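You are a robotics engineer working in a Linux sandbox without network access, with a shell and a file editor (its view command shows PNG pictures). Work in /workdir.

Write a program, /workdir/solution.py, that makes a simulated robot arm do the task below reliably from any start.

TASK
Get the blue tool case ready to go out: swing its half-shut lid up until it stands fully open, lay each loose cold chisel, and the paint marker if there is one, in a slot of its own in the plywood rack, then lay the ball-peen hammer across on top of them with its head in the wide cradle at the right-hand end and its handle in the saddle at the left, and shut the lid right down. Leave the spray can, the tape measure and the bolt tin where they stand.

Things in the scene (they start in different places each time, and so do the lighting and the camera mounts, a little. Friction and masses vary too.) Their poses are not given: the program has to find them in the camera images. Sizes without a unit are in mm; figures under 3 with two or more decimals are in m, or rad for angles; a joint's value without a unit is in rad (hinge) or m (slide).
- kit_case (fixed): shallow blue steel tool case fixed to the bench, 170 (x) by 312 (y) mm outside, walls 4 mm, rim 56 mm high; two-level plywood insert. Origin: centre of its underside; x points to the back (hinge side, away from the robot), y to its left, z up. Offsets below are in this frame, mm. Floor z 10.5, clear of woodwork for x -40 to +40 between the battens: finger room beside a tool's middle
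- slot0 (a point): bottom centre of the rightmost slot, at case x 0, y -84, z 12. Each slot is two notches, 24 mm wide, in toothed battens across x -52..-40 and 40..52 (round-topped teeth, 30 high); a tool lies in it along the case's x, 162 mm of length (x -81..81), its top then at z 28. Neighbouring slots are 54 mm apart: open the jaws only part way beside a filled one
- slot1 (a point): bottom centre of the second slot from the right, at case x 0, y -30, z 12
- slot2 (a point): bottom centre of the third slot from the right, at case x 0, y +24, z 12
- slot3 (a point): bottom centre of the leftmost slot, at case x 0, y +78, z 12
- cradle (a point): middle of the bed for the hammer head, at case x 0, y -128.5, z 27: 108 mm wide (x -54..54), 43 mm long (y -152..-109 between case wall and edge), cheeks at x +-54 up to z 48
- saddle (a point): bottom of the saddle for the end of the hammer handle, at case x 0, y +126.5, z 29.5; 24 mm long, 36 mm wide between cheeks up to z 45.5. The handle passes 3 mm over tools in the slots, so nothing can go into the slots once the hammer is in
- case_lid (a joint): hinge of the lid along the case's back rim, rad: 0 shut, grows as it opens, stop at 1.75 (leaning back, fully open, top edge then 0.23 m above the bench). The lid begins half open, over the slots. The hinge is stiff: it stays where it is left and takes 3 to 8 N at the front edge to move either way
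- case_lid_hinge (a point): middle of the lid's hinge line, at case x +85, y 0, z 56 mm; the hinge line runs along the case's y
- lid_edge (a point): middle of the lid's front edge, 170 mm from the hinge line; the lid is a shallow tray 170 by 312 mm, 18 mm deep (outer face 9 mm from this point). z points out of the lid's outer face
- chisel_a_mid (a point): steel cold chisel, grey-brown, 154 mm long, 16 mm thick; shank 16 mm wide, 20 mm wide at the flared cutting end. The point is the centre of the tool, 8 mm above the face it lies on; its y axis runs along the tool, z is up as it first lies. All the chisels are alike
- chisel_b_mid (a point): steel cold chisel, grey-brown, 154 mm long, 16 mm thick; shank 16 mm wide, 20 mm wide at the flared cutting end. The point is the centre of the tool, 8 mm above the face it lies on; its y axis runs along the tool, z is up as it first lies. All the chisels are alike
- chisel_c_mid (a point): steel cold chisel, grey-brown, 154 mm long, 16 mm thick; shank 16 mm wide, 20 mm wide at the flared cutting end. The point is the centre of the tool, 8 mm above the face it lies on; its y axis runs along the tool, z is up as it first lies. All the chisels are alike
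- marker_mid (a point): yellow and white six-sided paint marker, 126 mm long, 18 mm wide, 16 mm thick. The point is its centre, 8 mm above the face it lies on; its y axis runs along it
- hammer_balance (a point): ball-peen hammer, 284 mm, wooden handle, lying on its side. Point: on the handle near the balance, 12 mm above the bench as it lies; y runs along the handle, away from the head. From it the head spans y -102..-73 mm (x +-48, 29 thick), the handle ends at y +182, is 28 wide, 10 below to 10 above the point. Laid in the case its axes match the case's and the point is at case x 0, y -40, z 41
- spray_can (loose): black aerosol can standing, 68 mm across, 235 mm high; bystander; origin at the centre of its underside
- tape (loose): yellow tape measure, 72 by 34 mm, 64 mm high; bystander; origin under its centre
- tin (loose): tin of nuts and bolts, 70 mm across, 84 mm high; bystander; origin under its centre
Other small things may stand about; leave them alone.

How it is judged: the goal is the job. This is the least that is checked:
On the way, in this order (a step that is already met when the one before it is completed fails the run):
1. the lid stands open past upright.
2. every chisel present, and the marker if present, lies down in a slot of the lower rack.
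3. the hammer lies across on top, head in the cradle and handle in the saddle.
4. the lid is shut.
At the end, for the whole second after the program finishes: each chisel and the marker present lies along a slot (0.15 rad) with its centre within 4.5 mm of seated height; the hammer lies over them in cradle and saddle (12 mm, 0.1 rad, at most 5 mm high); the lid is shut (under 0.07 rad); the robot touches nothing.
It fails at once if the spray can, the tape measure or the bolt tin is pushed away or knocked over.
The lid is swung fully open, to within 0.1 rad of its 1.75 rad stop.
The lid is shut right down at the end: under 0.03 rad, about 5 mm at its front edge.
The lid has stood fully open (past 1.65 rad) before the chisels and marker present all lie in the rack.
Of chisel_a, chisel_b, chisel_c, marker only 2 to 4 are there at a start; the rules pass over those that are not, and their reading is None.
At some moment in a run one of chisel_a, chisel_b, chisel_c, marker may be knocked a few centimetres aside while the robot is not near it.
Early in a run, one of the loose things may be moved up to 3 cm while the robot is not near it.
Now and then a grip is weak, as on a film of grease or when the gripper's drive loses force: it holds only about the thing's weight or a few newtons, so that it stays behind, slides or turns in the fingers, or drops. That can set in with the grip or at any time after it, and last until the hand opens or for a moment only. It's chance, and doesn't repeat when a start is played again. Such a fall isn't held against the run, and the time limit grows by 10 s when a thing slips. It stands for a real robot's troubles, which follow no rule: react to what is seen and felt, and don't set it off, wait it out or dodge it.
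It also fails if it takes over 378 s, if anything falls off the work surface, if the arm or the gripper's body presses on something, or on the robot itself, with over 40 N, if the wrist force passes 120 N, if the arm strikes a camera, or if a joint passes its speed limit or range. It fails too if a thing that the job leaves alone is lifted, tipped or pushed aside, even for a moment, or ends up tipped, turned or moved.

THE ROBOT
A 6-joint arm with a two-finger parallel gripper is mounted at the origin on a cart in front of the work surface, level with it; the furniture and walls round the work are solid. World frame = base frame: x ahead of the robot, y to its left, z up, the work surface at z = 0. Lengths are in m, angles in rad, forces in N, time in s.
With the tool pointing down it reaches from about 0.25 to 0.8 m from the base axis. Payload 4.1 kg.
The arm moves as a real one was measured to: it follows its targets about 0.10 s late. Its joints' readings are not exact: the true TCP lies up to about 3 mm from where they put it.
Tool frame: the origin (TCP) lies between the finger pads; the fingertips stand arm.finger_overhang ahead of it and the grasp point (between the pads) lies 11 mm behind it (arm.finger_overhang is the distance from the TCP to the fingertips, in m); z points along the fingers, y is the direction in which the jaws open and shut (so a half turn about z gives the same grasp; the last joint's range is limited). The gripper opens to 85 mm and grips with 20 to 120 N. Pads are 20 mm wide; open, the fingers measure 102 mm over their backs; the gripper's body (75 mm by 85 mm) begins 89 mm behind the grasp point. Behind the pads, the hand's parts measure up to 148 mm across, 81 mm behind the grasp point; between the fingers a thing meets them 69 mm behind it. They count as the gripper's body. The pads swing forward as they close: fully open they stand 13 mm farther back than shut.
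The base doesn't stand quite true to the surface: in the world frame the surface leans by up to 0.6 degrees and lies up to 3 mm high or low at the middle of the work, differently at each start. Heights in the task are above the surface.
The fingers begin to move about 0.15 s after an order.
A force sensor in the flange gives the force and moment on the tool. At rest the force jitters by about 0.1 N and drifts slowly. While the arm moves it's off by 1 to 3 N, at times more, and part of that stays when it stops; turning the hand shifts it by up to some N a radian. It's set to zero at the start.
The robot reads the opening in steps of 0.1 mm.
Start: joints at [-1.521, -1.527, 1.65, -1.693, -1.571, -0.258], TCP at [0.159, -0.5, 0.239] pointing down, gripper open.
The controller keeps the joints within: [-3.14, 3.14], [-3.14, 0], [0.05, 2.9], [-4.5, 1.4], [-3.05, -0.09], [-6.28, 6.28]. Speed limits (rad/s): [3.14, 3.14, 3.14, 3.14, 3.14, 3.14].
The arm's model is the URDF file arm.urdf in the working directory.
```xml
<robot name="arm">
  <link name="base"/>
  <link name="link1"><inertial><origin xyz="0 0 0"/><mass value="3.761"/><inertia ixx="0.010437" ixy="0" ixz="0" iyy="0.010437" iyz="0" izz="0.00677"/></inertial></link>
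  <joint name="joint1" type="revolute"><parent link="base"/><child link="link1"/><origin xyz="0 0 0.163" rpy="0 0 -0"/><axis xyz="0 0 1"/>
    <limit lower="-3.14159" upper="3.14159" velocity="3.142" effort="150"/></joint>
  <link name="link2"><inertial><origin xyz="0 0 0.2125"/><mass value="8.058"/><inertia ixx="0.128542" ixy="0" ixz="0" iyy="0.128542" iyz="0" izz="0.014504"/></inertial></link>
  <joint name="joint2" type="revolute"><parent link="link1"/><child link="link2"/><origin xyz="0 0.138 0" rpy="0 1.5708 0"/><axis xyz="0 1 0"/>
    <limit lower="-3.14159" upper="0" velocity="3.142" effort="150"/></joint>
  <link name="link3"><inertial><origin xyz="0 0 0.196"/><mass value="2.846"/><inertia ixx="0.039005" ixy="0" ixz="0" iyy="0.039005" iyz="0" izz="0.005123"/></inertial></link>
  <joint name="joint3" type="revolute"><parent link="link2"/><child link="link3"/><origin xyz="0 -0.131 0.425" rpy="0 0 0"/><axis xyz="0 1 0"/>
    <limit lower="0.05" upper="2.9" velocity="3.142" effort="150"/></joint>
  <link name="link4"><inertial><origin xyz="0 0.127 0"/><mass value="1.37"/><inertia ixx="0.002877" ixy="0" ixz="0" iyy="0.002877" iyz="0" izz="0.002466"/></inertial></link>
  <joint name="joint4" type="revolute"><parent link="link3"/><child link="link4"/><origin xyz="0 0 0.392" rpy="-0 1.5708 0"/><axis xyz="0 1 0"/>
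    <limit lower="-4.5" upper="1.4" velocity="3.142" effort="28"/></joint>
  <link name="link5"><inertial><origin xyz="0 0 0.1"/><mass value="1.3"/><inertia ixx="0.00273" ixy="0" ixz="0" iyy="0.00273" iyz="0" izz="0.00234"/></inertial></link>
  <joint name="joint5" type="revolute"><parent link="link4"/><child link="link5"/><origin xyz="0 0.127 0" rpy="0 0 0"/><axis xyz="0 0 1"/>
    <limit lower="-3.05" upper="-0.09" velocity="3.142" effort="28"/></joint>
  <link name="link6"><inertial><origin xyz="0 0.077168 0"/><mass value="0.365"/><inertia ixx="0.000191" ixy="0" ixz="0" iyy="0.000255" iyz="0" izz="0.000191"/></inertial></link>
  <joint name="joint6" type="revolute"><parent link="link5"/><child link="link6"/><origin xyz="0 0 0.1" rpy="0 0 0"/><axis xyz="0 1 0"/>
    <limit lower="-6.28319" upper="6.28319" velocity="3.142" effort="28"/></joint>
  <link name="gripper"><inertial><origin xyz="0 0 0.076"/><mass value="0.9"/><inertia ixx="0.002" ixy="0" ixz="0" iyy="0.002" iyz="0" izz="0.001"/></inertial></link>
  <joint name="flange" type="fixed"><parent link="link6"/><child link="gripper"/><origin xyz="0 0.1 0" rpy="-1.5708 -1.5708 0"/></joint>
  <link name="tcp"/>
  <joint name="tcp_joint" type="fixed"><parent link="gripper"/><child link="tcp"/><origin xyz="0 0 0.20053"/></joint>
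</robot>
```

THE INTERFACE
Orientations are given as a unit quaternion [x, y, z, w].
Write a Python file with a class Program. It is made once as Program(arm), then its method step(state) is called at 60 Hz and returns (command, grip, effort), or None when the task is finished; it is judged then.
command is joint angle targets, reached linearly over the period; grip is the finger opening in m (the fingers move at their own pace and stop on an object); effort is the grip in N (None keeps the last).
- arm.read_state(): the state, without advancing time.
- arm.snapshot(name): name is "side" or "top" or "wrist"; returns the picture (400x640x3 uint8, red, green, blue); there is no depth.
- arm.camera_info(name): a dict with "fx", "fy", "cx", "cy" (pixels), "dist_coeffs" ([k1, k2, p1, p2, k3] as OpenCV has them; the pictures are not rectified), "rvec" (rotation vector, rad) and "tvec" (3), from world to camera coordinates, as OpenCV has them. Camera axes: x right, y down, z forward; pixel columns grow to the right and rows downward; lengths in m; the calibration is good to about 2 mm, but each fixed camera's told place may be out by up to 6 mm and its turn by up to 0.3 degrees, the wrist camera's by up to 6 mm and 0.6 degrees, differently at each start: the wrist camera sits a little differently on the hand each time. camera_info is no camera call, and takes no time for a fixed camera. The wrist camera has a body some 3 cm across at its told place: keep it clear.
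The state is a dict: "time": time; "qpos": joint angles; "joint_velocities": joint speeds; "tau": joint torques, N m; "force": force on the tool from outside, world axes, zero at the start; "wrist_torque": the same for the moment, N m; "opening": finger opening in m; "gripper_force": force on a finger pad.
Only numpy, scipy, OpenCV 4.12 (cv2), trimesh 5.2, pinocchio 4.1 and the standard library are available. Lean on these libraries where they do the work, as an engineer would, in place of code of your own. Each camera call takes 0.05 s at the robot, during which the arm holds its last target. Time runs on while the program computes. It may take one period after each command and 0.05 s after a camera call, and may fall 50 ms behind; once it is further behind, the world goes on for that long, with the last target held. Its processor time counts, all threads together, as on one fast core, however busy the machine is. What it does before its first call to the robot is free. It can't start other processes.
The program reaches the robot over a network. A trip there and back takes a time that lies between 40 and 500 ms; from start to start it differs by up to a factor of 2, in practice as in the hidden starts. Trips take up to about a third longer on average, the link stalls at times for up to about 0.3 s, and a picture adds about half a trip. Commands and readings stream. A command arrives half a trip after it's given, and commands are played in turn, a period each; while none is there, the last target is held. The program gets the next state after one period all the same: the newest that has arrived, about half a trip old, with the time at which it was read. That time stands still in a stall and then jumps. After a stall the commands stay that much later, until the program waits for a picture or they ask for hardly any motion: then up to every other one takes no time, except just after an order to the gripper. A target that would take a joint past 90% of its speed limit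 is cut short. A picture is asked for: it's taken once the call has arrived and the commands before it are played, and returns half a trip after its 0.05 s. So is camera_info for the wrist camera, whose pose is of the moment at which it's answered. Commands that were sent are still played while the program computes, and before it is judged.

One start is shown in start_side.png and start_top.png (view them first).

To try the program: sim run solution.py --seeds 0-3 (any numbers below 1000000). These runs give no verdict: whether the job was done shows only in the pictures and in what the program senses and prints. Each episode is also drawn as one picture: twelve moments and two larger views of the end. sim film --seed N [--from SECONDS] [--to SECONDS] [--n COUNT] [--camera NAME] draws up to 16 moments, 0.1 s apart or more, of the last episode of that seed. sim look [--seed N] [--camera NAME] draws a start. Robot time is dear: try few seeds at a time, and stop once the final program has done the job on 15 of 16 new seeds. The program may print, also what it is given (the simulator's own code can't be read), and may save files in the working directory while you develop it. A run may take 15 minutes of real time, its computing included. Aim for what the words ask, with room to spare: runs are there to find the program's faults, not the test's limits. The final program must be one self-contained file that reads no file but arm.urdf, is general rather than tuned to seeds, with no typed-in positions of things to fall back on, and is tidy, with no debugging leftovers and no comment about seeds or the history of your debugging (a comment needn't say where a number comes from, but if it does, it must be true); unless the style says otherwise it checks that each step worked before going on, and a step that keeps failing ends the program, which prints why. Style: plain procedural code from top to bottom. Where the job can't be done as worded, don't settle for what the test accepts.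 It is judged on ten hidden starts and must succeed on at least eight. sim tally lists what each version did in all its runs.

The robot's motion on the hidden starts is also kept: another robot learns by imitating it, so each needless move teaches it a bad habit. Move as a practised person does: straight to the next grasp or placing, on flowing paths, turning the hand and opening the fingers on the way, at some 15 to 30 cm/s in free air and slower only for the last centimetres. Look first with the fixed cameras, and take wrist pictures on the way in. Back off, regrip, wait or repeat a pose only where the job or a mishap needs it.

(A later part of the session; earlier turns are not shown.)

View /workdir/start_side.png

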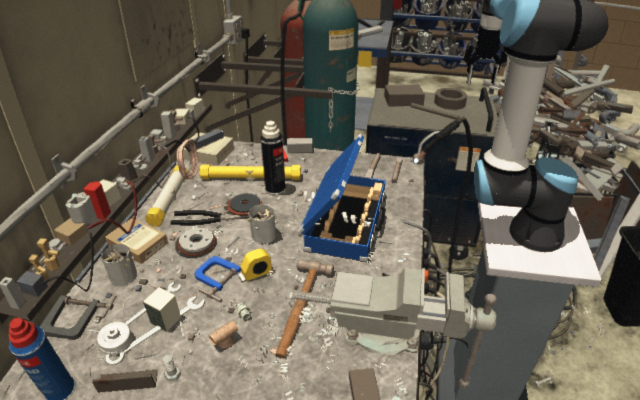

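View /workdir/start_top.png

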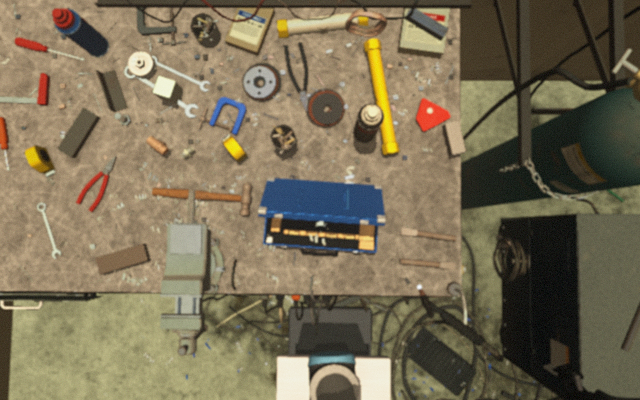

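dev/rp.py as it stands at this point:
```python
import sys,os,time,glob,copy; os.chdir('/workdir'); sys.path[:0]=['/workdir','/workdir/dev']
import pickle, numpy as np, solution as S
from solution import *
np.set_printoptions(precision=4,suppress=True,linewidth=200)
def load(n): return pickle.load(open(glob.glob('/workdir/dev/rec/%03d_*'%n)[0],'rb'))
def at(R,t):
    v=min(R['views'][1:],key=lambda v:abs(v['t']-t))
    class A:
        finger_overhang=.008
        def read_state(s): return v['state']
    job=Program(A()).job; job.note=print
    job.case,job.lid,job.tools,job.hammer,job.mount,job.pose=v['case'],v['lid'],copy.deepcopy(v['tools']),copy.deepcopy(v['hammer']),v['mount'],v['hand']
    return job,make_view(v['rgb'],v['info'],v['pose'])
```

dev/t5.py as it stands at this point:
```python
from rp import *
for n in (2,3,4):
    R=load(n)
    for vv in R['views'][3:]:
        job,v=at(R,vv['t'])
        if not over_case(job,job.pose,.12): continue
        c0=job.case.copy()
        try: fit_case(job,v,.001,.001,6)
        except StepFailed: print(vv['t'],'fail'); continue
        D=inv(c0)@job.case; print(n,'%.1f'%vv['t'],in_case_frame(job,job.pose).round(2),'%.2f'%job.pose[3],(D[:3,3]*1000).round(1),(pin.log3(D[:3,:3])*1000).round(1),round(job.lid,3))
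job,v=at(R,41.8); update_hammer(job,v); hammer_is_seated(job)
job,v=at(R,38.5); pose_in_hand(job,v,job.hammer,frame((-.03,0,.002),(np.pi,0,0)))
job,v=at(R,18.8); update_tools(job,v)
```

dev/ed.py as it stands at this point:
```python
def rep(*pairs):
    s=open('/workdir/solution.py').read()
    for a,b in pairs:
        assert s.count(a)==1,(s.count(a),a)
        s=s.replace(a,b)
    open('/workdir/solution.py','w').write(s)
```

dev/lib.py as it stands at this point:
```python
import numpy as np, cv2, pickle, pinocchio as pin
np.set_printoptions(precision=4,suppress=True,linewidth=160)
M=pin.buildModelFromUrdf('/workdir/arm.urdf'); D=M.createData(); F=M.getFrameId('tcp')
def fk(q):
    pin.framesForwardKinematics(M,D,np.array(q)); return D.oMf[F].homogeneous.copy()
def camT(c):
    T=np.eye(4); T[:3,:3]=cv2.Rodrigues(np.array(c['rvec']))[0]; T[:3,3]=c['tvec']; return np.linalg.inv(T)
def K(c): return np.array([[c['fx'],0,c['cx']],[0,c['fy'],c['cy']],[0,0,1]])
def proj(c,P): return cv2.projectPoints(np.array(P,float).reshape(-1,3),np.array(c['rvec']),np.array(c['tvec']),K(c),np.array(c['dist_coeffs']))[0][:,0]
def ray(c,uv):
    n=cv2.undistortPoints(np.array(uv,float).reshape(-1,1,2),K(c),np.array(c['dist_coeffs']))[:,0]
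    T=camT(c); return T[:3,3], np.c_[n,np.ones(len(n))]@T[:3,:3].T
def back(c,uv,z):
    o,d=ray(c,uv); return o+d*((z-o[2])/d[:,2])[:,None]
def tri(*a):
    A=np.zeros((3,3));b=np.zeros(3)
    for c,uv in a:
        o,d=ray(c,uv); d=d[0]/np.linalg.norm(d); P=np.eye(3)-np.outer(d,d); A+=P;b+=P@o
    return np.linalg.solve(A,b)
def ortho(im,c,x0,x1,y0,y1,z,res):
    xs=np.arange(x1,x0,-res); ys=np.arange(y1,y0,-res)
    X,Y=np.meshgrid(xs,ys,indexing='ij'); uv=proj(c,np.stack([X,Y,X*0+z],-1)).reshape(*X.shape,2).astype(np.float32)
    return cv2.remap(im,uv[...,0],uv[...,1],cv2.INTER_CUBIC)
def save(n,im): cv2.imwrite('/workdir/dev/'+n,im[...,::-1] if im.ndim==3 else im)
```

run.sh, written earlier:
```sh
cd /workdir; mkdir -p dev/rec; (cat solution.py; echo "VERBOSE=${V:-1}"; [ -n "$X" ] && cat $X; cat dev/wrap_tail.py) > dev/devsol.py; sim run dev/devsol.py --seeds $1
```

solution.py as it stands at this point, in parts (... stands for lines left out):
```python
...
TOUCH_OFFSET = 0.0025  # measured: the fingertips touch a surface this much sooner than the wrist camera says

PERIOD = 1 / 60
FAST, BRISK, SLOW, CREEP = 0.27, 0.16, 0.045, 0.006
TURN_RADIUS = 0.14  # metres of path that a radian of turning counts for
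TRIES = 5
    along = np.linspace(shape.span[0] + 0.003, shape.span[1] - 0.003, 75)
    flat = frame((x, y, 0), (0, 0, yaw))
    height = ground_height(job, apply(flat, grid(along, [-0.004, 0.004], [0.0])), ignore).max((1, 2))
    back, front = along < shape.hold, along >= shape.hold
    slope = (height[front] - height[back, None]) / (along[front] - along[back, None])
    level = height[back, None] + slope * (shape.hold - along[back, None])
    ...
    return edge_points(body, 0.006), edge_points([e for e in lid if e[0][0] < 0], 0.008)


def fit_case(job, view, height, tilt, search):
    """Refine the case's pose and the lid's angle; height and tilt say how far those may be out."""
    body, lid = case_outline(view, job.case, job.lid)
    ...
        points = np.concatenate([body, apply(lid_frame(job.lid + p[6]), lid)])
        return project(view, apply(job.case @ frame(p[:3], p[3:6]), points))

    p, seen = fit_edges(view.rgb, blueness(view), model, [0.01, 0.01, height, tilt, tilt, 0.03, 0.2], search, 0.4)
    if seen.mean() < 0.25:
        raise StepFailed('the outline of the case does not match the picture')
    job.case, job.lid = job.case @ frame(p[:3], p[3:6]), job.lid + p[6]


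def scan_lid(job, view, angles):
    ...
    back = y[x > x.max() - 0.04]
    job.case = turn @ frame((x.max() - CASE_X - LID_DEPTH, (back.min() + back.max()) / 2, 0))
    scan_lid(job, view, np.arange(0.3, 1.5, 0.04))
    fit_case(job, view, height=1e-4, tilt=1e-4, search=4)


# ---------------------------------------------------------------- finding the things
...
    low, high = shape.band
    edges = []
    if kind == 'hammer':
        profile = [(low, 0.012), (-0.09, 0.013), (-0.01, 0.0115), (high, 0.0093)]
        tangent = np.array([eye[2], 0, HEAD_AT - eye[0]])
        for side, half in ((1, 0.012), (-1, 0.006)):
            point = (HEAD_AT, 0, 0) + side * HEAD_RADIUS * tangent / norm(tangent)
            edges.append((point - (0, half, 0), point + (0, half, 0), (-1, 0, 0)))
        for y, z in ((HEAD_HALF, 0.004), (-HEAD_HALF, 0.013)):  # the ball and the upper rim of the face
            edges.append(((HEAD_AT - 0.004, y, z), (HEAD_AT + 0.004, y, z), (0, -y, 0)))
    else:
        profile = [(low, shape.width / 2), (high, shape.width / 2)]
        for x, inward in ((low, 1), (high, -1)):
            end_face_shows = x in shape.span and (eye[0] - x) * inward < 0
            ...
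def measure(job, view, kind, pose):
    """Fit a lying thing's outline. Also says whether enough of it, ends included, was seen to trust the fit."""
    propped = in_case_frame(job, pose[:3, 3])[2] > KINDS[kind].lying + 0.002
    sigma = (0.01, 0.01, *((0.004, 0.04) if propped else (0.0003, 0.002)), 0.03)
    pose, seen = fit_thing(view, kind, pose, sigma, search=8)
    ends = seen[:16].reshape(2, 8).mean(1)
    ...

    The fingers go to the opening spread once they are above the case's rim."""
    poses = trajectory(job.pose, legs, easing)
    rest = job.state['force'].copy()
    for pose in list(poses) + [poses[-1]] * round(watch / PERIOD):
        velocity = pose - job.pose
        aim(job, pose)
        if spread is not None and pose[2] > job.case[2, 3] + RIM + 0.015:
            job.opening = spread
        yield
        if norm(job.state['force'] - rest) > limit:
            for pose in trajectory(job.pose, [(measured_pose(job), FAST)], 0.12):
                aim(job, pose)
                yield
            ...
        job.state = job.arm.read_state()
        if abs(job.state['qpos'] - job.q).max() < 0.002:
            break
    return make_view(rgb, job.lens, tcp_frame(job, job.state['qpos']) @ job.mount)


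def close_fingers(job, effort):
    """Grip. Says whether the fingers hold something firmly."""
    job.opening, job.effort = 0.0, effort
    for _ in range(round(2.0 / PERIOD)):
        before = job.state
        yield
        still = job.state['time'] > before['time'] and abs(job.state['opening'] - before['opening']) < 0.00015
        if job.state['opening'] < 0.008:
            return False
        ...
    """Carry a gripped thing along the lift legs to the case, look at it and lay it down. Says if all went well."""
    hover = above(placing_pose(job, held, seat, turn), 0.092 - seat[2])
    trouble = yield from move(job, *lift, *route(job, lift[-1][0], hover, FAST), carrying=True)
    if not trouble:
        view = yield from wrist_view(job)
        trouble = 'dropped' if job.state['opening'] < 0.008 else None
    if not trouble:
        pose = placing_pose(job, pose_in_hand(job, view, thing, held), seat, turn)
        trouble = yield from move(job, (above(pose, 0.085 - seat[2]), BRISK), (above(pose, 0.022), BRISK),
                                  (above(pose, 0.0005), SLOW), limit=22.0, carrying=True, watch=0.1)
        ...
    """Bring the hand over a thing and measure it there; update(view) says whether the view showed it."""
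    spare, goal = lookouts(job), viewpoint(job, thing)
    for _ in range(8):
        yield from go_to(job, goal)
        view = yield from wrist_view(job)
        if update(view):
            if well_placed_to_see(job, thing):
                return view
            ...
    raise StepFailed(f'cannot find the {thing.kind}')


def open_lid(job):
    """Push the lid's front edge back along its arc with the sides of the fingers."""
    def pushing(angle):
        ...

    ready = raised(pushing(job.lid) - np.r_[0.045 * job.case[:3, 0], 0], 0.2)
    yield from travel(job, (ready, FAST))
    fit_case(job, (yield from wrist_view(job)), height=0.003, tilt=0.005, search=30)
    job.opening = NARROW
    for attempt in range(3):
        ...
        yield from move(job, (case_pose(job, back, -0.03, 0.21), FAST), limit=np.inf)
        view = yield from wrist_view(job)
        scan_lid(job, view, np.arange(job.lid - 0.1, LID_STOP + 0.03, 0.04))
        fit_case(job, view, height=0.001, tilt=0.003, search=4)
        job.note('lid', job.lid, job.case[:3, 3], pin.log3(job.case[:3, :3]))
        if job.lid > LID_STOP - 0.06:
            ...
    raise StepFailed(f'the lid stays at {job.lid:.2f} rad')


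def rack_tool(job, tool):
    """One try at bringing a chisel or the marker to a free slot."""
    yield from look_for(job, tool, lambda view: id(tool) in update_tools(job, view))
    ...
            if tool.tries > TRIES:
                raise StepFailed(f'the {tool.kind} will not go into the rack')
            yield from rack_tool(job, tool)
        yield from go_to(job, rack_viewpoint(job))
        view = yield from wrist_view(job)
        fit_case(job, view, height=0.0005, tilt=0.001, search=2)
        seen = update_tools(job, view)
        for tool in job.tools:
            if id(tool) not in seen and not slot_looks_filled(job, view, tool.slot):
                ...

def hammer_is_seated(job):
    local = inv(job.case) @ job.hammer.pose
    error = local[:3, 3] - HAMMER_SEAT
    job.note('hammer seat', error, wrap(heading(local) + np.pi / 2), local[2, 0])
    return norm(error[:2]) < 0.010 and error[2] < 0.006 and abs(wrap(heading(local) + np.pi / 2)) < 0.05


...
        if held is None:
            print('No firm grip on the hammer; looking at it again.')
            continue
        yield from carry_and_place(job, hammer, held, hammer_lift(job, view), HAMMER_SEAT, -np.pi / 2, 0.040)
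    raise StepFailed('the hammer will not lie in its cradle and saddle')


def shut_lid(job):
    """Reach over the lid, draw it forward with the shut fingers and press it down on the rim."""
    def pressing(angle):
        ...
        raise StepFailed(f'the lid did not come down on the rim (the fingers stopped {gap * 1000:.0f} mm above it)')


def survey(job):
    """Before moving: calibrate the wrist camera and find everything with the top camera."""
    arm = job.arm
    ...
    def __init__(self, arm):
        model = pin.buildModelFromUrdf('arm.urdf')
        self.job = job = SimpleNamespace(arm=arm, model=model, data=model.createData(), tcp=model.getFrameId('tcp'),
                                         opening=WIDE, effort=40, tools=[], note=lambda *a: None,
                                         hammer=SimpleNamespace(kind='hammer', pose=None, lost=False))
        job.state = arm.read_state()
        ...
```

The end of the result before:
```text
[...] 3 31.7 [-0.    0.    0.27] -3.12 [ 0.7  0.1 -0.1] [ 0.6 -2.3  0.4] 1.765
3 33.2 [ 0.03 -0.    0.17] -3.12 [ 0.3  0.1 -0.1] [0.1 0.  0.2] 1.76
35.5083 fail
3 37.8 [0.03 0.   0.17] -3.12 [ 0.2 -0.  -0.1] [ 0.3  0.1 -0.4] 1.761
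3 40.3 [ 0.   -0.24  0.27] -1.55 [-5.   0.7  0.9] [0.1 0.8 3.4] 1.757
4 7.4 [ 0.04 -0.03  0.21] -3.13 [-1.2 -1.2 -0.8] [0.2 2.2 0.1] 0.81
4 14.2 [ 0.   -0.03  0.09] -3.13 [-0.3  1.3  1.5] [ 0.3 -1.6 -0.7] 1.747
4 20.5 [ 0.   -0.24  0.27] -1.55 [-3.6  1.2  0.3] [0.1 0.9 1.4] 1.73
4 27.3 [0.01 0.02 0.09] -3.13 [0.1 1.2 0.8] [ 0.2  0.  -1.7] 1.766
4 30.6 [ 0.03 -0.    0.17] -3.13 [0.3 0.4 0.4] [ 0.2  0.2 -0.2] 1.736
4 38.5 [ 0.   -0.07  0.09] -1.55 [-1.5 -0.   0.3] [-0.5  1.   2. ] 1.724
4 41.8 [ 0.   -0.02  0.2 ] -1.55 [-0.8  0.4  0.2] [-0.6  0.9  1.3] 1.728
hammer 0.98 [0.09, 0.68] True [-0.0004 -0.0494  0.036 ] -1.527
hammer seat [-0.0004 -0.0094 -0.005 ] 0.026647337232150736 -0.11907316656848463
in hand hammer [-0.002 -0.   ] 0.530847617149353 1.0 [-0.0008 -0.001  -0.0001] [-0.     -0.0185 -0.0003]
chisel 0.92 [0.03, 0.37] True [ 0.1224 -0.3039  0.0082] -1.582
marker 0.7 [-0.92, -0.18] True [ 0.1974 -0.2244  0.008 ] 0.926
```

```bash
cd /workdir/dev; cat > t5.py <<'E'
from rp import *
o=[]
for n,t in ((2,48),(4,33.2),(3,35.5),(4,41.8)):
    job,v=at(load(n),t); update_hammer(job,v); P=job.hammer.pose
    if t==41.8: P=job.case@frame((-.0005,-.0405,.04),(0,0,-np.pi/2+.026))
    al=np.arange(-.2,.11,.0005); ac=np.arange(-.06,.06,.0005)
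    h=strip(v,v.cues['hammer'],P,al,ac); b=strip(v,v.rgb,P,al,ac)
    print([(round(x,3),round(float((h[np.argmin(abs(al-x)),80:160]>.5).sum()*.5),1)) for x in np.arange(-.18,.075,.02).tolist()])
    b=np.uint8(b)
    for x in (-.182,0,.073,.102): b[np.argmin(abs(al-x)),::3]=(0,255,0)
    b[::3,120]=(0,255,0)
    o.append(b)
cv2.imwrite('dev/m2.png',cv2.resize(np.hstack(o)[...,::-1],None,fx=1.6,fy=1.6))
E
python3 t5.py
```

View /workdir/dev/m2.png

```text
hammer 0.9 [0.03, 0.87] True [0.0369 0.3652 0.012 ] -1.49
[(-0.18, 0.0), (-0.16, 0.0), (-0.14, 0.0), (-0.12, 26.0), (-0.1, 28.0), (-0.08, 27.0), (-0.06, 13.0), (-0.04, 26.0), (-0.02, 24.0), (-0.0, 21.5), (0.02, 20.0), (0.04, 26.5), (0.06, 19.5)]
hammer 0.81 [0.01, 0.86] True [0.0854 0.3208 0.012 ] -1.562
[(-0.18, 0.0), (-0.16, 0.0), (-0.14, 25.0), (-0.12, 26.0), (-0.1, 28.0), (-0.08, 12.5), (-0.06, 26.0), (-0.04, 26.0), (-0.02, 23.0), (-0.0, 22.0), (0.02, 19.5), (0.04, 19.0), (0.06, 19.0)]
hammer 0.8 [0.12, 0.94] True [0.0938 0.3252 0.012 ] -1.698
[(-0.18, 0.0), (-0.16, 20.5), (-0.14, 26.0), (-0.12, 27.0), (-0.1, 28.0), (-0.08, 29.0), (-0.06, 2.0), (-0.04, 26.0), (-0.02, 23.5), (-0.0, 21.5), (0.02, 20.5), (0.04, 20.5), (0.06, 20.5)]
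hammer 0.98 [0.09, 0.68] True [-0.0004 -0.0494  0.036 ] -1.527
[(-0.18, 24.0), (-0.16, 23.5), (-0.14, 25.0), (-0.12, 26.5), (-0.1, 28.0), (-0.08, 28.0), (-0.06, 30.0), (-0.04, 27.0), (-0.02, 25.5), (-0.0, 21.0), (0.02, 20.0), (0.04, 19.5), (0.06, 19.5)]
```

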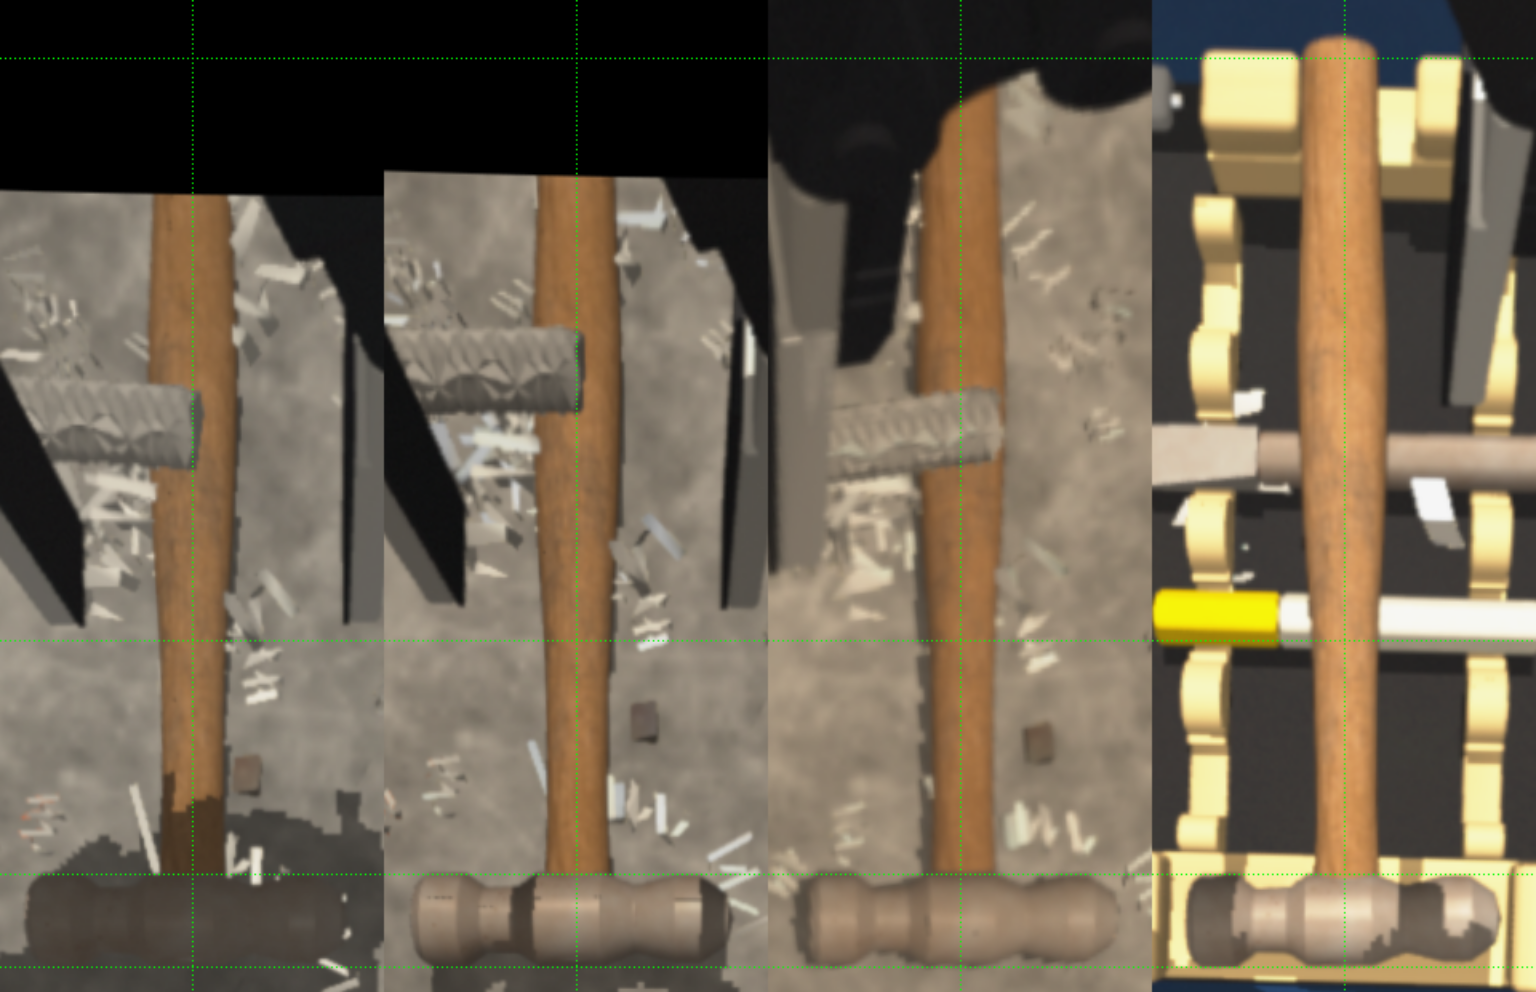

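```bash
cd /workdir/dev; python3 - <<'E'
from ed import rep
s=open('../solution.py').read()
a=s.index("def open_lid("); b=s.index("def rack_tool(")
c=s.index("def shut_lid("); d=s.index("def survey(")
rep((s[a:b],'''def push_lid_back(job, end):
    """Hook the fingers under the lid's front edge and push it along its arc. They rise a little faster than the
    edge does, so that their friction lifts it; otherwise a low lid jams against them."""
    def pushing(angle):
        x, _, z = apply(lid_frame(angle), (-LID_LENGTH, 0, 0))
        depth = np.interp(angle - job.lid, (-0.1, 0.4), (0.034, 0.014))
        return case_pose(job, x - PAD_HALF, 0.0, z - depth + tip_reach(job, NARROW))

    arc = [(pushing(angle), 2 * SLOW if abs(angle - job.lid) < 0.09 else BRISK)
           for angle in np.linspace(job.lid - 0.16, end - 0.06, 24)]
    yield from move(job, *arc, (pushing(end), SLOW), limit=45.0)


def open_lid(job):
    x, _, z = apply(lid_frame(job.lid), (-LID_LENGTH, 0, 0))
    yield from travel(job, (case_pose(job, x - 0.065, 0.0, max(z, 0.2)), FAST))
    if not fit_case(job, (yield from wrist_view(job)), height=0.003, tilt=0.005, search=30):
        raise StepFailed('the wrist camera does not find the case where the top camera saw it')
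    job.opening = NARROW
    for attempt in range(3):
        yield from push_lid_back(job, LID_STOP - 0.02 + 0.015 * attempt)
        back = min(0.04, in_case_frame(job, job.pose)[0] - 0.02)
        yield from travel(job, (case_pose(job, back, -0.03, 0.21), FAST))
        view = yield from wrist_view(job)
        scan_lid(job, view, np.arange(job.lid - 0.1, LID_STOP + 0.03, 0.04))
        seen = fit_case(job, view, height=0.001, tilt=0.003, search=4)
        job.note('lid', job.lid, job.case[:3, 3], pin.log3(job.case[:3, :3]))
        if seen and job.lid > LID_STOP - 0.06:
            return
    raise StepFailed(f'the lid stays at {job.lid:.2f} rad')


'''),
(s[c:d],'''def pull_lid_down(job):
    """Reach over the lid, draw it forward with the shut fingers and press it down. Says if they felt the rim."""
    def pressing(angle):
        x, _, z = apply(lid_frame(angle), (-0.148, 0, LID_DEPTH))
        return case_pose(job, x + FINGER, 0.0, z + tip_reach(job, 0.0), -np.pi / 2)

    behind, shut = pressing(job.lid + 0.14), pressing(0.0)
    x, _, z = apply(lid_frame(job.lid), (-LID_LENGTH, 0, 0))
    over = case_pose(job, x - 0.05, 0.0, z + 0.04, -np.pi / 2)
    arc = [(pressing(angle), BRISK) for angle in np.linspace(max(job.lid, 0.1), 0.1, 30)]
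    trouble = yield from move(job, (over, FAST), (raised(behind, over[2]), FAST), (behind, BRISK), *arc,
                              (above(shut, 0.001), SLOW), limit=30.0)
    if not trouble:
        trouble = yield from move(job, (above(shut, -0.005), CREEP), limit=11.0, easing=0.1, watch=0.5)
    job.note('shut', trouble, job.pose[2] - shut[2])
    return trouble == 'blocked' and job.pose[2] < shut[2] + 0.002


def shut_lid(job):
    job.opening, job.effort = 0.0, 40
    for _ in range(3):
        felt_rim = yield from pull_lid_down(job)
        yield from travel(job, (above(job.pose, 0.07), BRISK))
        if felt_rim:
            return
        yield from travel(job, (case_pose(job, -0.03, 0.0, 0.28, -np.pi / 2), FAST))
        view = yield from wrist_view(job)
        scan_lid(job, view, np.arange(0.0, LID_STOP + 0.03, 0.04))
        if fit_case(job, view, height=1e-4, tilt=1e-4, search=4) and job.lid < 0.02:
            return
    raise StepFailed(f'the lid will not shut; it stands at {job.lid:.2f} rad')


'''),
("""height and tilt say how far those may be out.\"\"\"""","""height and tilt say how far those may be out. Says if it fit.\"\"\""""),
("""    if seen.mean() < 0.25:
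        raise StepFailed('the outline of the case does not match the picture')
    job.case, job.lid = job.case @ frame(p[:3], p[3:6]), job.lid + p[6]
""","""    job.note('case fit', round(seen.mean(), 2), (p * 1000).round(1))
    if seen.mean() < 0.2:
        return False
    job.case, job.lid = job.case @ frame(p[:3], p[3:6]), job.lid + p[6]
    return True
"""),
("def fit_case(job, view, height, tilt, search):","def fit_case(job, view, height=1e-4, tilt=1e-4, swing=1e-3, search=4):"),
("tilt, tilt, 0.03, 0.2], search","tilt, tilt, 0.03, swing], search"),
("height and tilt say how far those may be out. Says if it fit.","height, tilt and swing say how far those may be out.\n\n    Says whether the outline matched."),
("    fit_case(job, view, height=1e-4, tilt=1e-4, search=4)\n","    if not fit_case(job, view, swing=0.2):\n        raise StepFailed('the blue patch does not have the outline of the case')\n"),
("tilt=0.005, search=30","tilt=0.005, swing=0.2, search=30"),
("height=0.001, tilt=0.003, search=4","height=0.001, tilt=0.003, swing=0.2"),
("if fit_case(job, view, height=1e-4, tilt=1e-4, search=4) and","if fit_case(job, view, swing=0.2) and"),
("        fit_case(job, view, height=0.0005, tilt=0.001, search=2)\n",""),
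("""    return make_view(rgb, job.lens, tcp_frame(job, job.state['qpos']) @ job.mount)
""","""    return make_view(rgb, job.lens, tcp_frame(job, job.state['qpos']) @ job.mount)


def look(job):
    \"\"\"A wrist picture. One taken over the case also corrects its place, as the arm's readings put it from here.\"\"\"
    view = yield from wrist_view(job)
    if over_case(job, job.pose):
        fit_case(job, view)
    return view
"""),
("""    if not trouble:
        view = yield from wrist_view(job)
""","""    if not trouble:
        view = yield from look(job)
"""),
("""        yield from go_to(job, goal)
        view = yield from wrist_view(job)
""","""        yield from go_to(job, goal)
        view = yield from look(job)
"""),
("""rack_viewpoint(job))
        view = yield from wrist_view(job)
""","""rack_viewpoint(job))
        view = yield from look(job)
"""),
("0.045, 0.006","0.045, 0.004"),
("-np.pi / 2, 0.040)","-np.pi / 2, NARROW)"),
("""    rest = job.state['force'].copy()
""","""    if not job.touching:
        job.rest = job.state['force'].copy()
    limit, job.touching = limit + norm(job.state['force'] - job.rest), False
"""),
("""        if norm(job.state['force'] - rest) > limit:
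""","""        if norm(job.state['force'] - job.rest) > limit:
            job.touching = True
"""),
("effort=40, tools=[],","effort=40, touching=False, tools=[],"),
("profile = [(low, 0.012), (-0.09, 0.013), (-0.01, 0.0115), (high, 0.0093)]","profile = [(low, 0.0117), (-0.155, 0.0117), (-0.075, 0.014), (0.015, 0.0097), (high, 0.0093)]"),
("""            edges.append(((HEAD_AT - 0.004, y, z), (HEAD_AT + 0.004, y, z), (0, -y, 0)))
""","""            edges.append(((HEAD_AT - 0.004, y, z), (HEAD_AT + 0.004, y, z), (0, -y, 0)))
        edges.append(((low, -0.005, 0.009), (low, 0.005, 0.009), (1, 0, 0)))
"""),
("""    back, front = along < shape.hold""","""    if kind == 'hammer':  # the head lies across, and may be propped up by its ends
        ends = ground_height(job, apply(flat, [(HEAD_AT, HEAD_HALF, 0), (HEAD_AT, -HEAD_HALF, 0)]), ignore)
        head = abs(along - HEAD_AT) < 0.005
        height[head] = np.maximum(height[head], ends.mean())
    back, front = along < shape.hold"""),
("(0.004, 0.04) if propped","(0.003, 0.02) if propped"),
("""    error = local[:3, 3] - HAMMER_SEAT
""","""    error, handle_end = local[:3, 3] - HAMMER_SEAT, apply(local, (-0.167, 0, 0))
"""),
("return norm(error[:2]) < 0.010 and error[2] < 0.006 and abs(wrap(heading(local) + np.pi / 2)) < 0.05","return (abs(error[0]) < 0.007 and abs(error[1]) < 0.010 and error[2] < 0.007\n            and abs(handle_end[0]) < 0.009 and handle_end[1] > 0)"))
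E
python3 -c "
from rp import *
R=load(4)
job,v=at(R,41.8); update_hammer(job,v); print(hammer_is_seated(job))
from lib import *
d=pickle.load(open('dev/p0_0.pkl','rb'))
t,s=d['top'][1],d['side'][1]
for u,v in ((1325,880),(1420,900),(1540,990)):
  for b in ((935,65),(860,120)):
    b=(b[0]/4+220,b[1]/4+100); p=tri((t,proj(t,[0.9-v*.0007,0.65-u*.0007,0])),(s,b)); print(p,proj(s,p)-b)
"; bash run.sh 3-6 | grep -v " 0.0 "
```

```text
hammer 0.98 [0.09, 0.68] True [-0.0009 -0.0413  0.0325] -1.523
hammer seat [-0.0009 -0.0013 -0.0085] 0.03142207303807831 -0.05083747633775707
True
[ 0.2781 -0.228   0.2127] [[-15.0248   0.9719]]
[ 0.298  -0.2412  0.1577] [[-4.927   0.4656]]
[ 0.2654 -0.2938  0.1812] [[-12.5966   0.9545]]
[ 0.286  -0.3096  0.1231] [[-2.4981  0.2727]]
[ 0.2291 -0.3794  0.1437] [[-3.7402  0.4937]]
[ 0.2507 -0.3946  0.0868] [[ 6.3172 -1.0842]]
seed 3: ran (55.44 s, 1.23 s of it while the program computed)
  peaks (forces smoothed over 0.04 s; joint_speed as a share of its limit): {'wrist_N': 29.99, 'joint_speed': 0.5}
  printed:
    4.1 case fit 0.68 [  4.8   4.   -5.3  -1.7 -22.5   7.7   6.1]
    7.9 case fit 0.76 [-1.5 -1.  -0.4  0.8  8.8  0.2 -2.3]
    7.9 lid 1.7340839794326457 [ 0.5407  0.0102 -0.0058] [-0.0003 -0.0137  0.1009]
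    10.1 chisel 0.94 [0.26, -0.15] True [ 0.0864 -0.2859  0.0081] 1.469
    10.1 chisel 0.83 [0.02, 0.15] True [-0.1452 -0.2723  0.0081] -1.737
    10.1 marker 0.93 [-0.08, 0.06] True [-0.0668 -0.2808  0.008 ] -1.524
    10.1 marker 0.79 [-1.74, 0.4] False [ 0.128  -0.1779  0.0375] -0.282
    11.6 pick chisel [ 0.4245 -0.2704  0.0054 -1.7375] 0.05 None
    14.8 case fit 0.49 [-0.   0.8  0.2  0.  -0.  -1.   0. ]
    14.8 in hand chisel [ 0. -0.] 0.9568675160408019 1.0 [-0.0005 -0.0004  0.0001] [ 0.    -0.006 -0.   ]
    16.2 place chisel [ 0.5479 -0.0189  0.0197 -3.0417] None
    19.2 chisel 0.97 [0.26, -0.19] True [ 0.0864 -0.2869  0.008 ] 1.47
    19.2 marker 0.93 [-0.12, 0.3] True [-0.0664 -0.2822  0.008 ] -1.525
    20.6 pick marker [ 0.5027 -0.2764  0.0065 -1.5249] 0.05 None
    23.9 case fit 0.57 [0.5 0.3 0.4 0.  0.  0.2 0. ]
    23.9 in hand marker [ 0.  -0.1] 0.9848234558105469 1.0 [-0.0006 -0.0002 -0.0005] [-0.     -0.0264  0.    ]
    25.3 place marker [ 0.5377  0.0349  0.0206 -3.0415] None
    28.6 chisel 0.95 [0.25, -0.19] True [ 0.0859 -0.2887  0.008 ] 1.467
    28.6 marker 0.74 [-0.56, -0.43] False [ 0.1525 -0.1949  0.008 ] 0.101
    30.0 pick chisel [ 0.6548 -0.2724  0.0091 -1.6751] 0.05 None
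    33.5 case fit 0.47 [ 0.5  0.2  0.2  0.  -0.  -0.5  0. ]
    33.5 in hand chisel [0.  0.1] 0.8587514066696167 1.0 [ 0.0005 -0.     -0.0005] [0.     0.0734 0.0002]
    34.9 place chisel [ 0.5277  0.0886  0.0203 -3.0421] None
    37.2 case fit 0.74 [-0.5 -0.9 -0.2 -0.   0.   1.4  0.3]
    37.2 chisel 0.97 [-0.09, 0.45] True [-0.0001  0.0773  0.0228] 0.096
    37.2 chisel 0.77 [0.45, 0.15] True [-0.0001 -0.0309  0.0198] -3.044
    37.2 marker 0.94 [0.4, -0.31] True [0.0005 0.0223 0.0172] -3.075
    40.0 hammer 0.93 [0.02, 0.85] True [0.1217 0.3294 0.0118] -1.375
    40.0 hammer seat [ 0.1217  0.3694 -0.0292] 0.09514249836537791 -0.000991911360679005
    41.3 pick hammer [ 0.6318  0.3359  0.0085 -1.3746] 0.05 None
    41.9 hidden 0.10357122761862617
    45.3 case fit 0.38 [-1.   0.3  0.1 -0.   0.   1.1  0.1]
    45.3 in hand hammer [ 0. -0.] 0.5948554873466491 1.0 [-0.0011 -0.001  -0.0012] [-0.      0.0178 -0.0009]
    46.6 place hammer [ 0.5463 -0.0449  0.0385 -1.4678] None
    48.6 case fit 0.61 [ 0.4 -0.2 -0.3  0.  -0.  -2.1 -5.5]
    48.6 hammer 0.99 [0.43, 0.74] True [ 0.0006 -0.0413  0.0336] -1.468
    48.6 hammer seat [ 0.0006 -0.0013 -0.0074] 0.002140035001816365 -0.03200710236228971
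    53.0 shut blocked -9.342997270456177e-06
    Packed 3 tools and the hammer, and shut the lid.
    dev/rec/009_2932.pkl
seed 4: ran (55.44 s, 1.19 s of it while the program computed)
  peaks (forces smoothed over 0.04 s; joint_speed as a share of its limit): {'wrist_N': 30.95, 'joint_speed': 0.49}
  printed:
    4.5 case fit 0.57 [  9.9  -2.1   1.4  -2.1  -6.2  15.4 187.9]
    7.7 case fit 0.76 [-1.1 -1.5 -0.8 -2.3  6.  -1.6 -6.2]
    7.7 lid 1.736394968273095 [0.5446 0.0374 0.0006] [-0.0045 -0.0001 -0.0216]
    10.1 chisel 0.95 [0.01, 0.31] True [ 0.0429 -0.3017  0.0081] -1.455
    10.1 chisel 0.91 [-0.01, 0.39] True [-0.1247 -0.3049  0.0082] -1.765
    10.1 marker 0.93 [-0.04, 0.38] True [-0.0316 -0.3138  0.008 ] -1.608
    11.5 pick chisel [ 0.4143 -0.2598  0.015  -1.7647] 0.05 None
    14.7 case fit 0.5 [-0.6  0.8  0.2  0.   0.  -2.1  0.1]
    14.7 in hand chisel [ 0. -0.] 0.9780064821243285 1.0 [ 0.0001 -0.0002  0.    ] [-0.     -0.0052 -0.    ]
    16.1 place chisel [ 0.5484  0.008   0.0263 -3.1653] None
    19.2 chisel 0.77 [-0.03, 0.36] False [ 0.0452 -0.3136  0.008 ] -1.458
    19.2 marker 0.93 [0.03, 0.38] True [-0.0299 -0.3158  0.008 ] -1.619
    20.5 pick marker [ 0.5066 -0.2767  0.015  -1.6194] 0.05 None
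    24.0 case fit 0.58 [ 0.5  0.3  0.4 -0.  -0.   0.9  0. ]
    24.0 in hand marker [ 0. -0.] 0.9897946119308471 1.0 [-0.0006 -0.0001  0.    ] [0.     0.0118 0.0001]
    25.4 place marker [ 0.5446  0.0625  0.0263 -3.1645] None
    28.7 chisel 0.94 [-0.0, 0.37] True [ 0.0432 -0.3044  0.0082] -1.455
    30.0 pick chisel [ 0.5802 -0.2618  0.0155 -1.4549] 0.05 None
    33.6 case fit 0.47 [0.7 0.1 0.1 0.  0.  0.  0. ]
    33.6 in hand chisel [ 0. -0.] 0.9856605529785155 1.0 [-0.0002 -0.0001  0.    ] [-0.      0.0008  0.    ]
    35.0 place chisel [ 0.5518  0.1164  0.0263 -3.1644] None
    37.2 case fit 0.72 [-0.5 -1.1 -0.1  0.   0.   1.4  0.3]
    37.2 chisel 0.96 [0.34, 0.17] True [0.0009 0.0781 0.0209] 3.122
    37.2 chisel 0.93 [0.45, -0.01] True [ 0.0001 -0.0304  0.0219] 3.122
    37.2 marker 0.94 [0.4, -0.54] True [0.0003 0.0237 0.0211] 3.115
    39.7 hammer 0.73 [0.4, 0.86] True [0.0447 0.3231 0.0119] -1.627
    39.7 hammer seat [ 0.0447  0.3631 -0.0291] -0.0352708333433398 -0.0007907072210181563
    41.1 pick hammer [ 0.5955  0.3446  0.0123 -1.6274] 0.05 None
    41.7 hidden 0.9999999999999998
    45.2 case fit 0.37 [-1.7  0.9  0.1  0.   0.   0.7 -0.1]
    45.2 in hand hammer [ 0. -0.] 0.6277052164077758 0.8928571428571429 [-0.0004 -0.0008 -0.0007] [-0.      0.0204 -0.0004]
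    46.5 place hammer [ 0.5428 -0.0168  0.0445 -1.591 ] None
    48.5 case fit 0.6 [ 0.5  0.4  0.   0.  -0.  -1.6 -3.7]
    48.5 hammer 0.99 [0.18, 0.74] True [ 0.0003 -0.0409  0.0329] -1.593
    48.5 hammer seat [ 0.0003 -0.0009 -0.0081] -0.0003662091222826902 -0.040957145232861245
    53.0 shut blocked -0.00018929000520054307
    Packed 3 tools and the hammer, and shut the lid.
    dev/rec/011_2931.pkl
seed 5: ran (54.88 s, 1.16 s of it while the program computed)
  peaks (forces smoothed over 0.04 s; joint_speed as a share of its limit): {'wrist_N': 31.67, 'joint_speed': 0.53}
  printed:
    4.2 case fit 0.6 [ 5.5 -1.3 -3.1  6.1 -9.1 11.8 10.2]
    7.6 case fit 0.79 [-1.  -1.2 -0.7 -1.3  5.2 -0.5 16.5]
    7.6 lid 1.7374961973311704 [ 0.521   0.0088 -0.0038] [ 0.0048 -0.0039 -0.009 ]
    9.8 chisel 0.95 [0.0, 0.36] True [ 0.1423 -0.2829  0.0082] -1.314
    9.8 chisel 0.92 [0.26, 0.06] True [-0.0235 -0.2752  0.0082] 1.533
    9.8 marker 0.94 [-0.11, 0.3] True [-0.0932 -0.2749  0.008 ] -1.525
    11.3 pick marker [ 0.4253 -0.2653  0.0074 -1.525 ] 0.05 None
    14.4 case fit 0.51 [-0.5  0.8  0.1  0.   0.  -0.4  0.1]
    14.4 in hand marker [ 0. -0.] 0.9999999999999999 1.0 [-0.0009 -0.0001  0.0001] [ 0.     -0.0024 -0.    ]
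    15.8 place marker [ 0.5192 -0.0206  0.0215 -3.151 ] None
    18.7 chisel 0.97 [-0.0, 0.41] True [ 0.1429 -0.2841  0.0081] -1.315
    18.7 chisel 0.93 [0.3, 0.02] True [-0.0228 -0.2764  0.0082] 1.53
    20.0 pick chisel [ 0.4949 -0.2716  0.008  -1.6113] 0.05 None
    23.3 case fit 0.58 [ 0.5  0.3  0.4 -0.  -0.   0.7  0. ]
    23.3 in hand chisel [0.  0.1] 0.9380654001235962 1.0 [ 0.0008  0.0001 -0.0005] [0.     0.0642 0.0001]
    24.7 place chisel [ 0.5151  0.0337  0.0224 -3.1504] None
    28.2 chisel 0.93 [0.02, 0.15] True [ 0.1422 -0.2853  0.0081] -1.317
    29.6 pick chisel [ 0.6595 -0.2719  0.009  -1.3168] 0.05 None
    33.3 case fit 0.51 [ 0.6  0.1  0.2 -0.  -0.  -0.9  0. ]
    33.3 in hand chisel [ 0. -0.] 0.9999999999999999 1.0 [-0.0002 -0.0001  0.0001] [-0.     -0.0071 -0.    ]
    34.7 place chisel [ 0.5271  0.0877  0.0226 -3.1512] None
    36.8 case fit 0.75 [-0.5 -0.9 -0.3  0.   0.   0.9  0.4]
    36.8 chisel 0.93 [-0.17, 0.36] True [-0.0005  0.0235  0.0228] -0.013
    36.8 chisel 0.88 [0.45, -0.16] True [0.0013 0.0779 0.0202] 3.134
    36.8 marker 0.96 [0.4, -0.67] True [-0.0003 -0.0306  0.0204] 3.126
    39.5 hammer 0.87 [0.02, 0.87] True [0.0725 0.323  0.0118] -1.626
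    39.5 hammer seat [ 0.0725  0.363  -0.0292] -0.04631316597250246 -0.0009164601029459006
    40.8 pick hammer [ 0.5956  0.3164  0.0109 -1.6258] 0.05 None
    41.3 hidden 0.9999999999999998
    44.8 case fit 0.38 [-1.2  0.4  0.1  0.   0.   1.  -0.2]
    44.8 in hand hammer [ 0. -0.] 0.575926899909973 1.0 [-0.0007 -0.0011 -0.0012] [-0.      0.0184 -0.0009]
    46.0 place hammer [ 0.5205 -0.0464  0.0402 -1.5777] None
    48.0 case fit 0.57 [ 0.5 -0.1 -0.2  0.  -0.  -3.4 -6. ]
    48.0 hammer 1.0 [0.47, 0.73] True [ 0.0006 -0.0434  0.0324] -1.58
    48.0 hammer seat [ 0.0006 -0.0034 -0.0086] 0.0015390098232370697 -0.061363294529414476
    52.5 shut blocked -3.0333233512175317e-05
    Packed 3 tools and the hammer, and shut the lid.
    dev/rec/010_2935.pkl
seed 6: ran (54.28 s, 1.17 s of it while the program computed)
  peaks (forces smoothed over 0.04 s; joint_speed as a share of its limit): {'wrist_N': 35.22, 'joint_speed': 0.53}
  printed:
    3.9 case fit 0.6 [ 5.3  2.   0.7  2.1 -4.6  7.9 40.6]
    7.3 case fit 0.78 [ -1.2  -1.1  -0.4  -2.9   6.6  -1.1 -13.1]
    7.3 lid 1.7378605314246678 [ 0.5307 -0.0074  0.0002] [-0.001   0.0019  0.1185]
    9.5 chisel 0.97 [0.04, 0.39] True [-0.1414 -0.2562  0.0082] -1.427
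    9.5 chisel 0.94 [-0.37, 0.41] True [-0.0574 -0.2607  0.0081] -1.361
    9.5 marker 0.91 [0.01, 0.31] True [ 0.0945 -0.2709  0.008 ] -1.458
    11.0 pick chisel [ 0.4199 -0.2735  0.0138 -1.4269] 0.05 None
    14.1 case fit 0.51 [-0.3  0.9  0.2  0.  -0.  -2.2  0. ]
    14.1 in hand chisel [ 0. -0.] 0.9952504038810729 1.0 [ 0.0001 -0.0006  0.0001] [-0.     -0.0038 -0.    ]
    15.5 place chisel [ 0.539  -0.0363  0.0258 -3.0253] None
    18.5 chisel 0.94 [-0.19, 0.41] True [-0.0567 -0.2628  0.0082] -1.359
    18.5 marker 0.93 [-0.09, 0.34] True [ 0.0948 -0.2721  0.008 ] -1.451
    19.9 pick chisel [ 0.5034 -0.2693  0.0138 -1.3593] 0.05 None
    23.0 case fit 0.6 [ 0.5  0.1  0.4 -0.   0.   1.1  0. ]
    23.0 in hand chisel [ 0. -0.] 0.9951000213623046 1.0 [-0.0001 -0.0005  0.0001] [-0.      0.0058  0.    ]
    24.4 place chisel [ 0.5329  0.0177  0.0261 -3.0242] None
    27.6 marker 0.93 [-0.11, 0.38] True [ 0.0943 -0.2736  0.008 ] -1.439
    28.9 pick marker [ 0.6565 -0.267   0.0137 -1.4386] 0.05 None
    32.4 case fit 0.48 [ 0.4  0.4  0.2 -0.  -0.  -1.   0. ]
    32.4 in hand marker [ 0. -0.] 0.9999999999999999 1.0 [-0.0002 -0.0001 -0.0001] [ 0.     -0.0001 -0.0001]
    33.9 place marker [ 0.5221  0.0715  0.0274 -3.0251] None
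    35.9 case fit 0.74 [-0.3 -1.2 -0.2  0.   0.   2.3  0.2]
    35.9 chisel 0.96 [0.45, 0.08] True [ 0.0004 -0.0306  0.0201] -3.026
    35.9 chisel 0.94 [0.45, -0.47] True [0.0024 0.0275 0.02  ] -3.012
    35.9 marker 0.99 [0.39, -0.59] True [0.0005 0.0772 0.023 ] -3.03
    38.6 hammer 0.81 [0.02, 0.87] True [0.1099 0.3563 0.0119] -1.716
    38.6 hammer seat [ 0.1099  0.3963 -0.0291] -0.264168691707539 -0.0010556080952371977
    40.0 pick hammer [ 0.5957  0.3449  0.0127 -1.7163] 0.05 None
    40.5 hidden 0.952681873525892
    44.2 case fit 0.39 [-1.4  0.4  0.1  0.   0.   1.2 -0.1]
    44.2 in hand hammer [ 0. -0.] 0.6516471505165099 1.0 [-0.0005 -0.0009 -0.0015] [-0.      0.0038 -0.001 ]
    45.4 place hammer [ 0.537  -0.0618  0.0445 -1.4499] None
    47.3 case fit 0.62 [ 0.4  0.3 -0.2  0.  -0.  -2.5 -6. ]
    47.3 hammer 1.0 [0.51, 0.77] True [ 0.0008 -0.0432  0.0369] -1.448
    47.3 hammer seat [ 0.0008 -0.0032 -0.0041] 0.0052722288278217455 -0.02884622738085564
    51.8 shut blocked -7.386554331992312e-05
    Packed 3 tools and the hammer, and shut the lid.
    dev/rec/012_2936.pkl
seed 3 drawn, picture: /workdir/pics/film_16_3.png
seed 4 drawn, picture: /workdir/pics/film_16_4.png
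seed 5 drawn, picture: /workdir/pics/film_16_5.png
seed 6 drawn, picture: /workdir/pics/film_16_6.png
4 run
```

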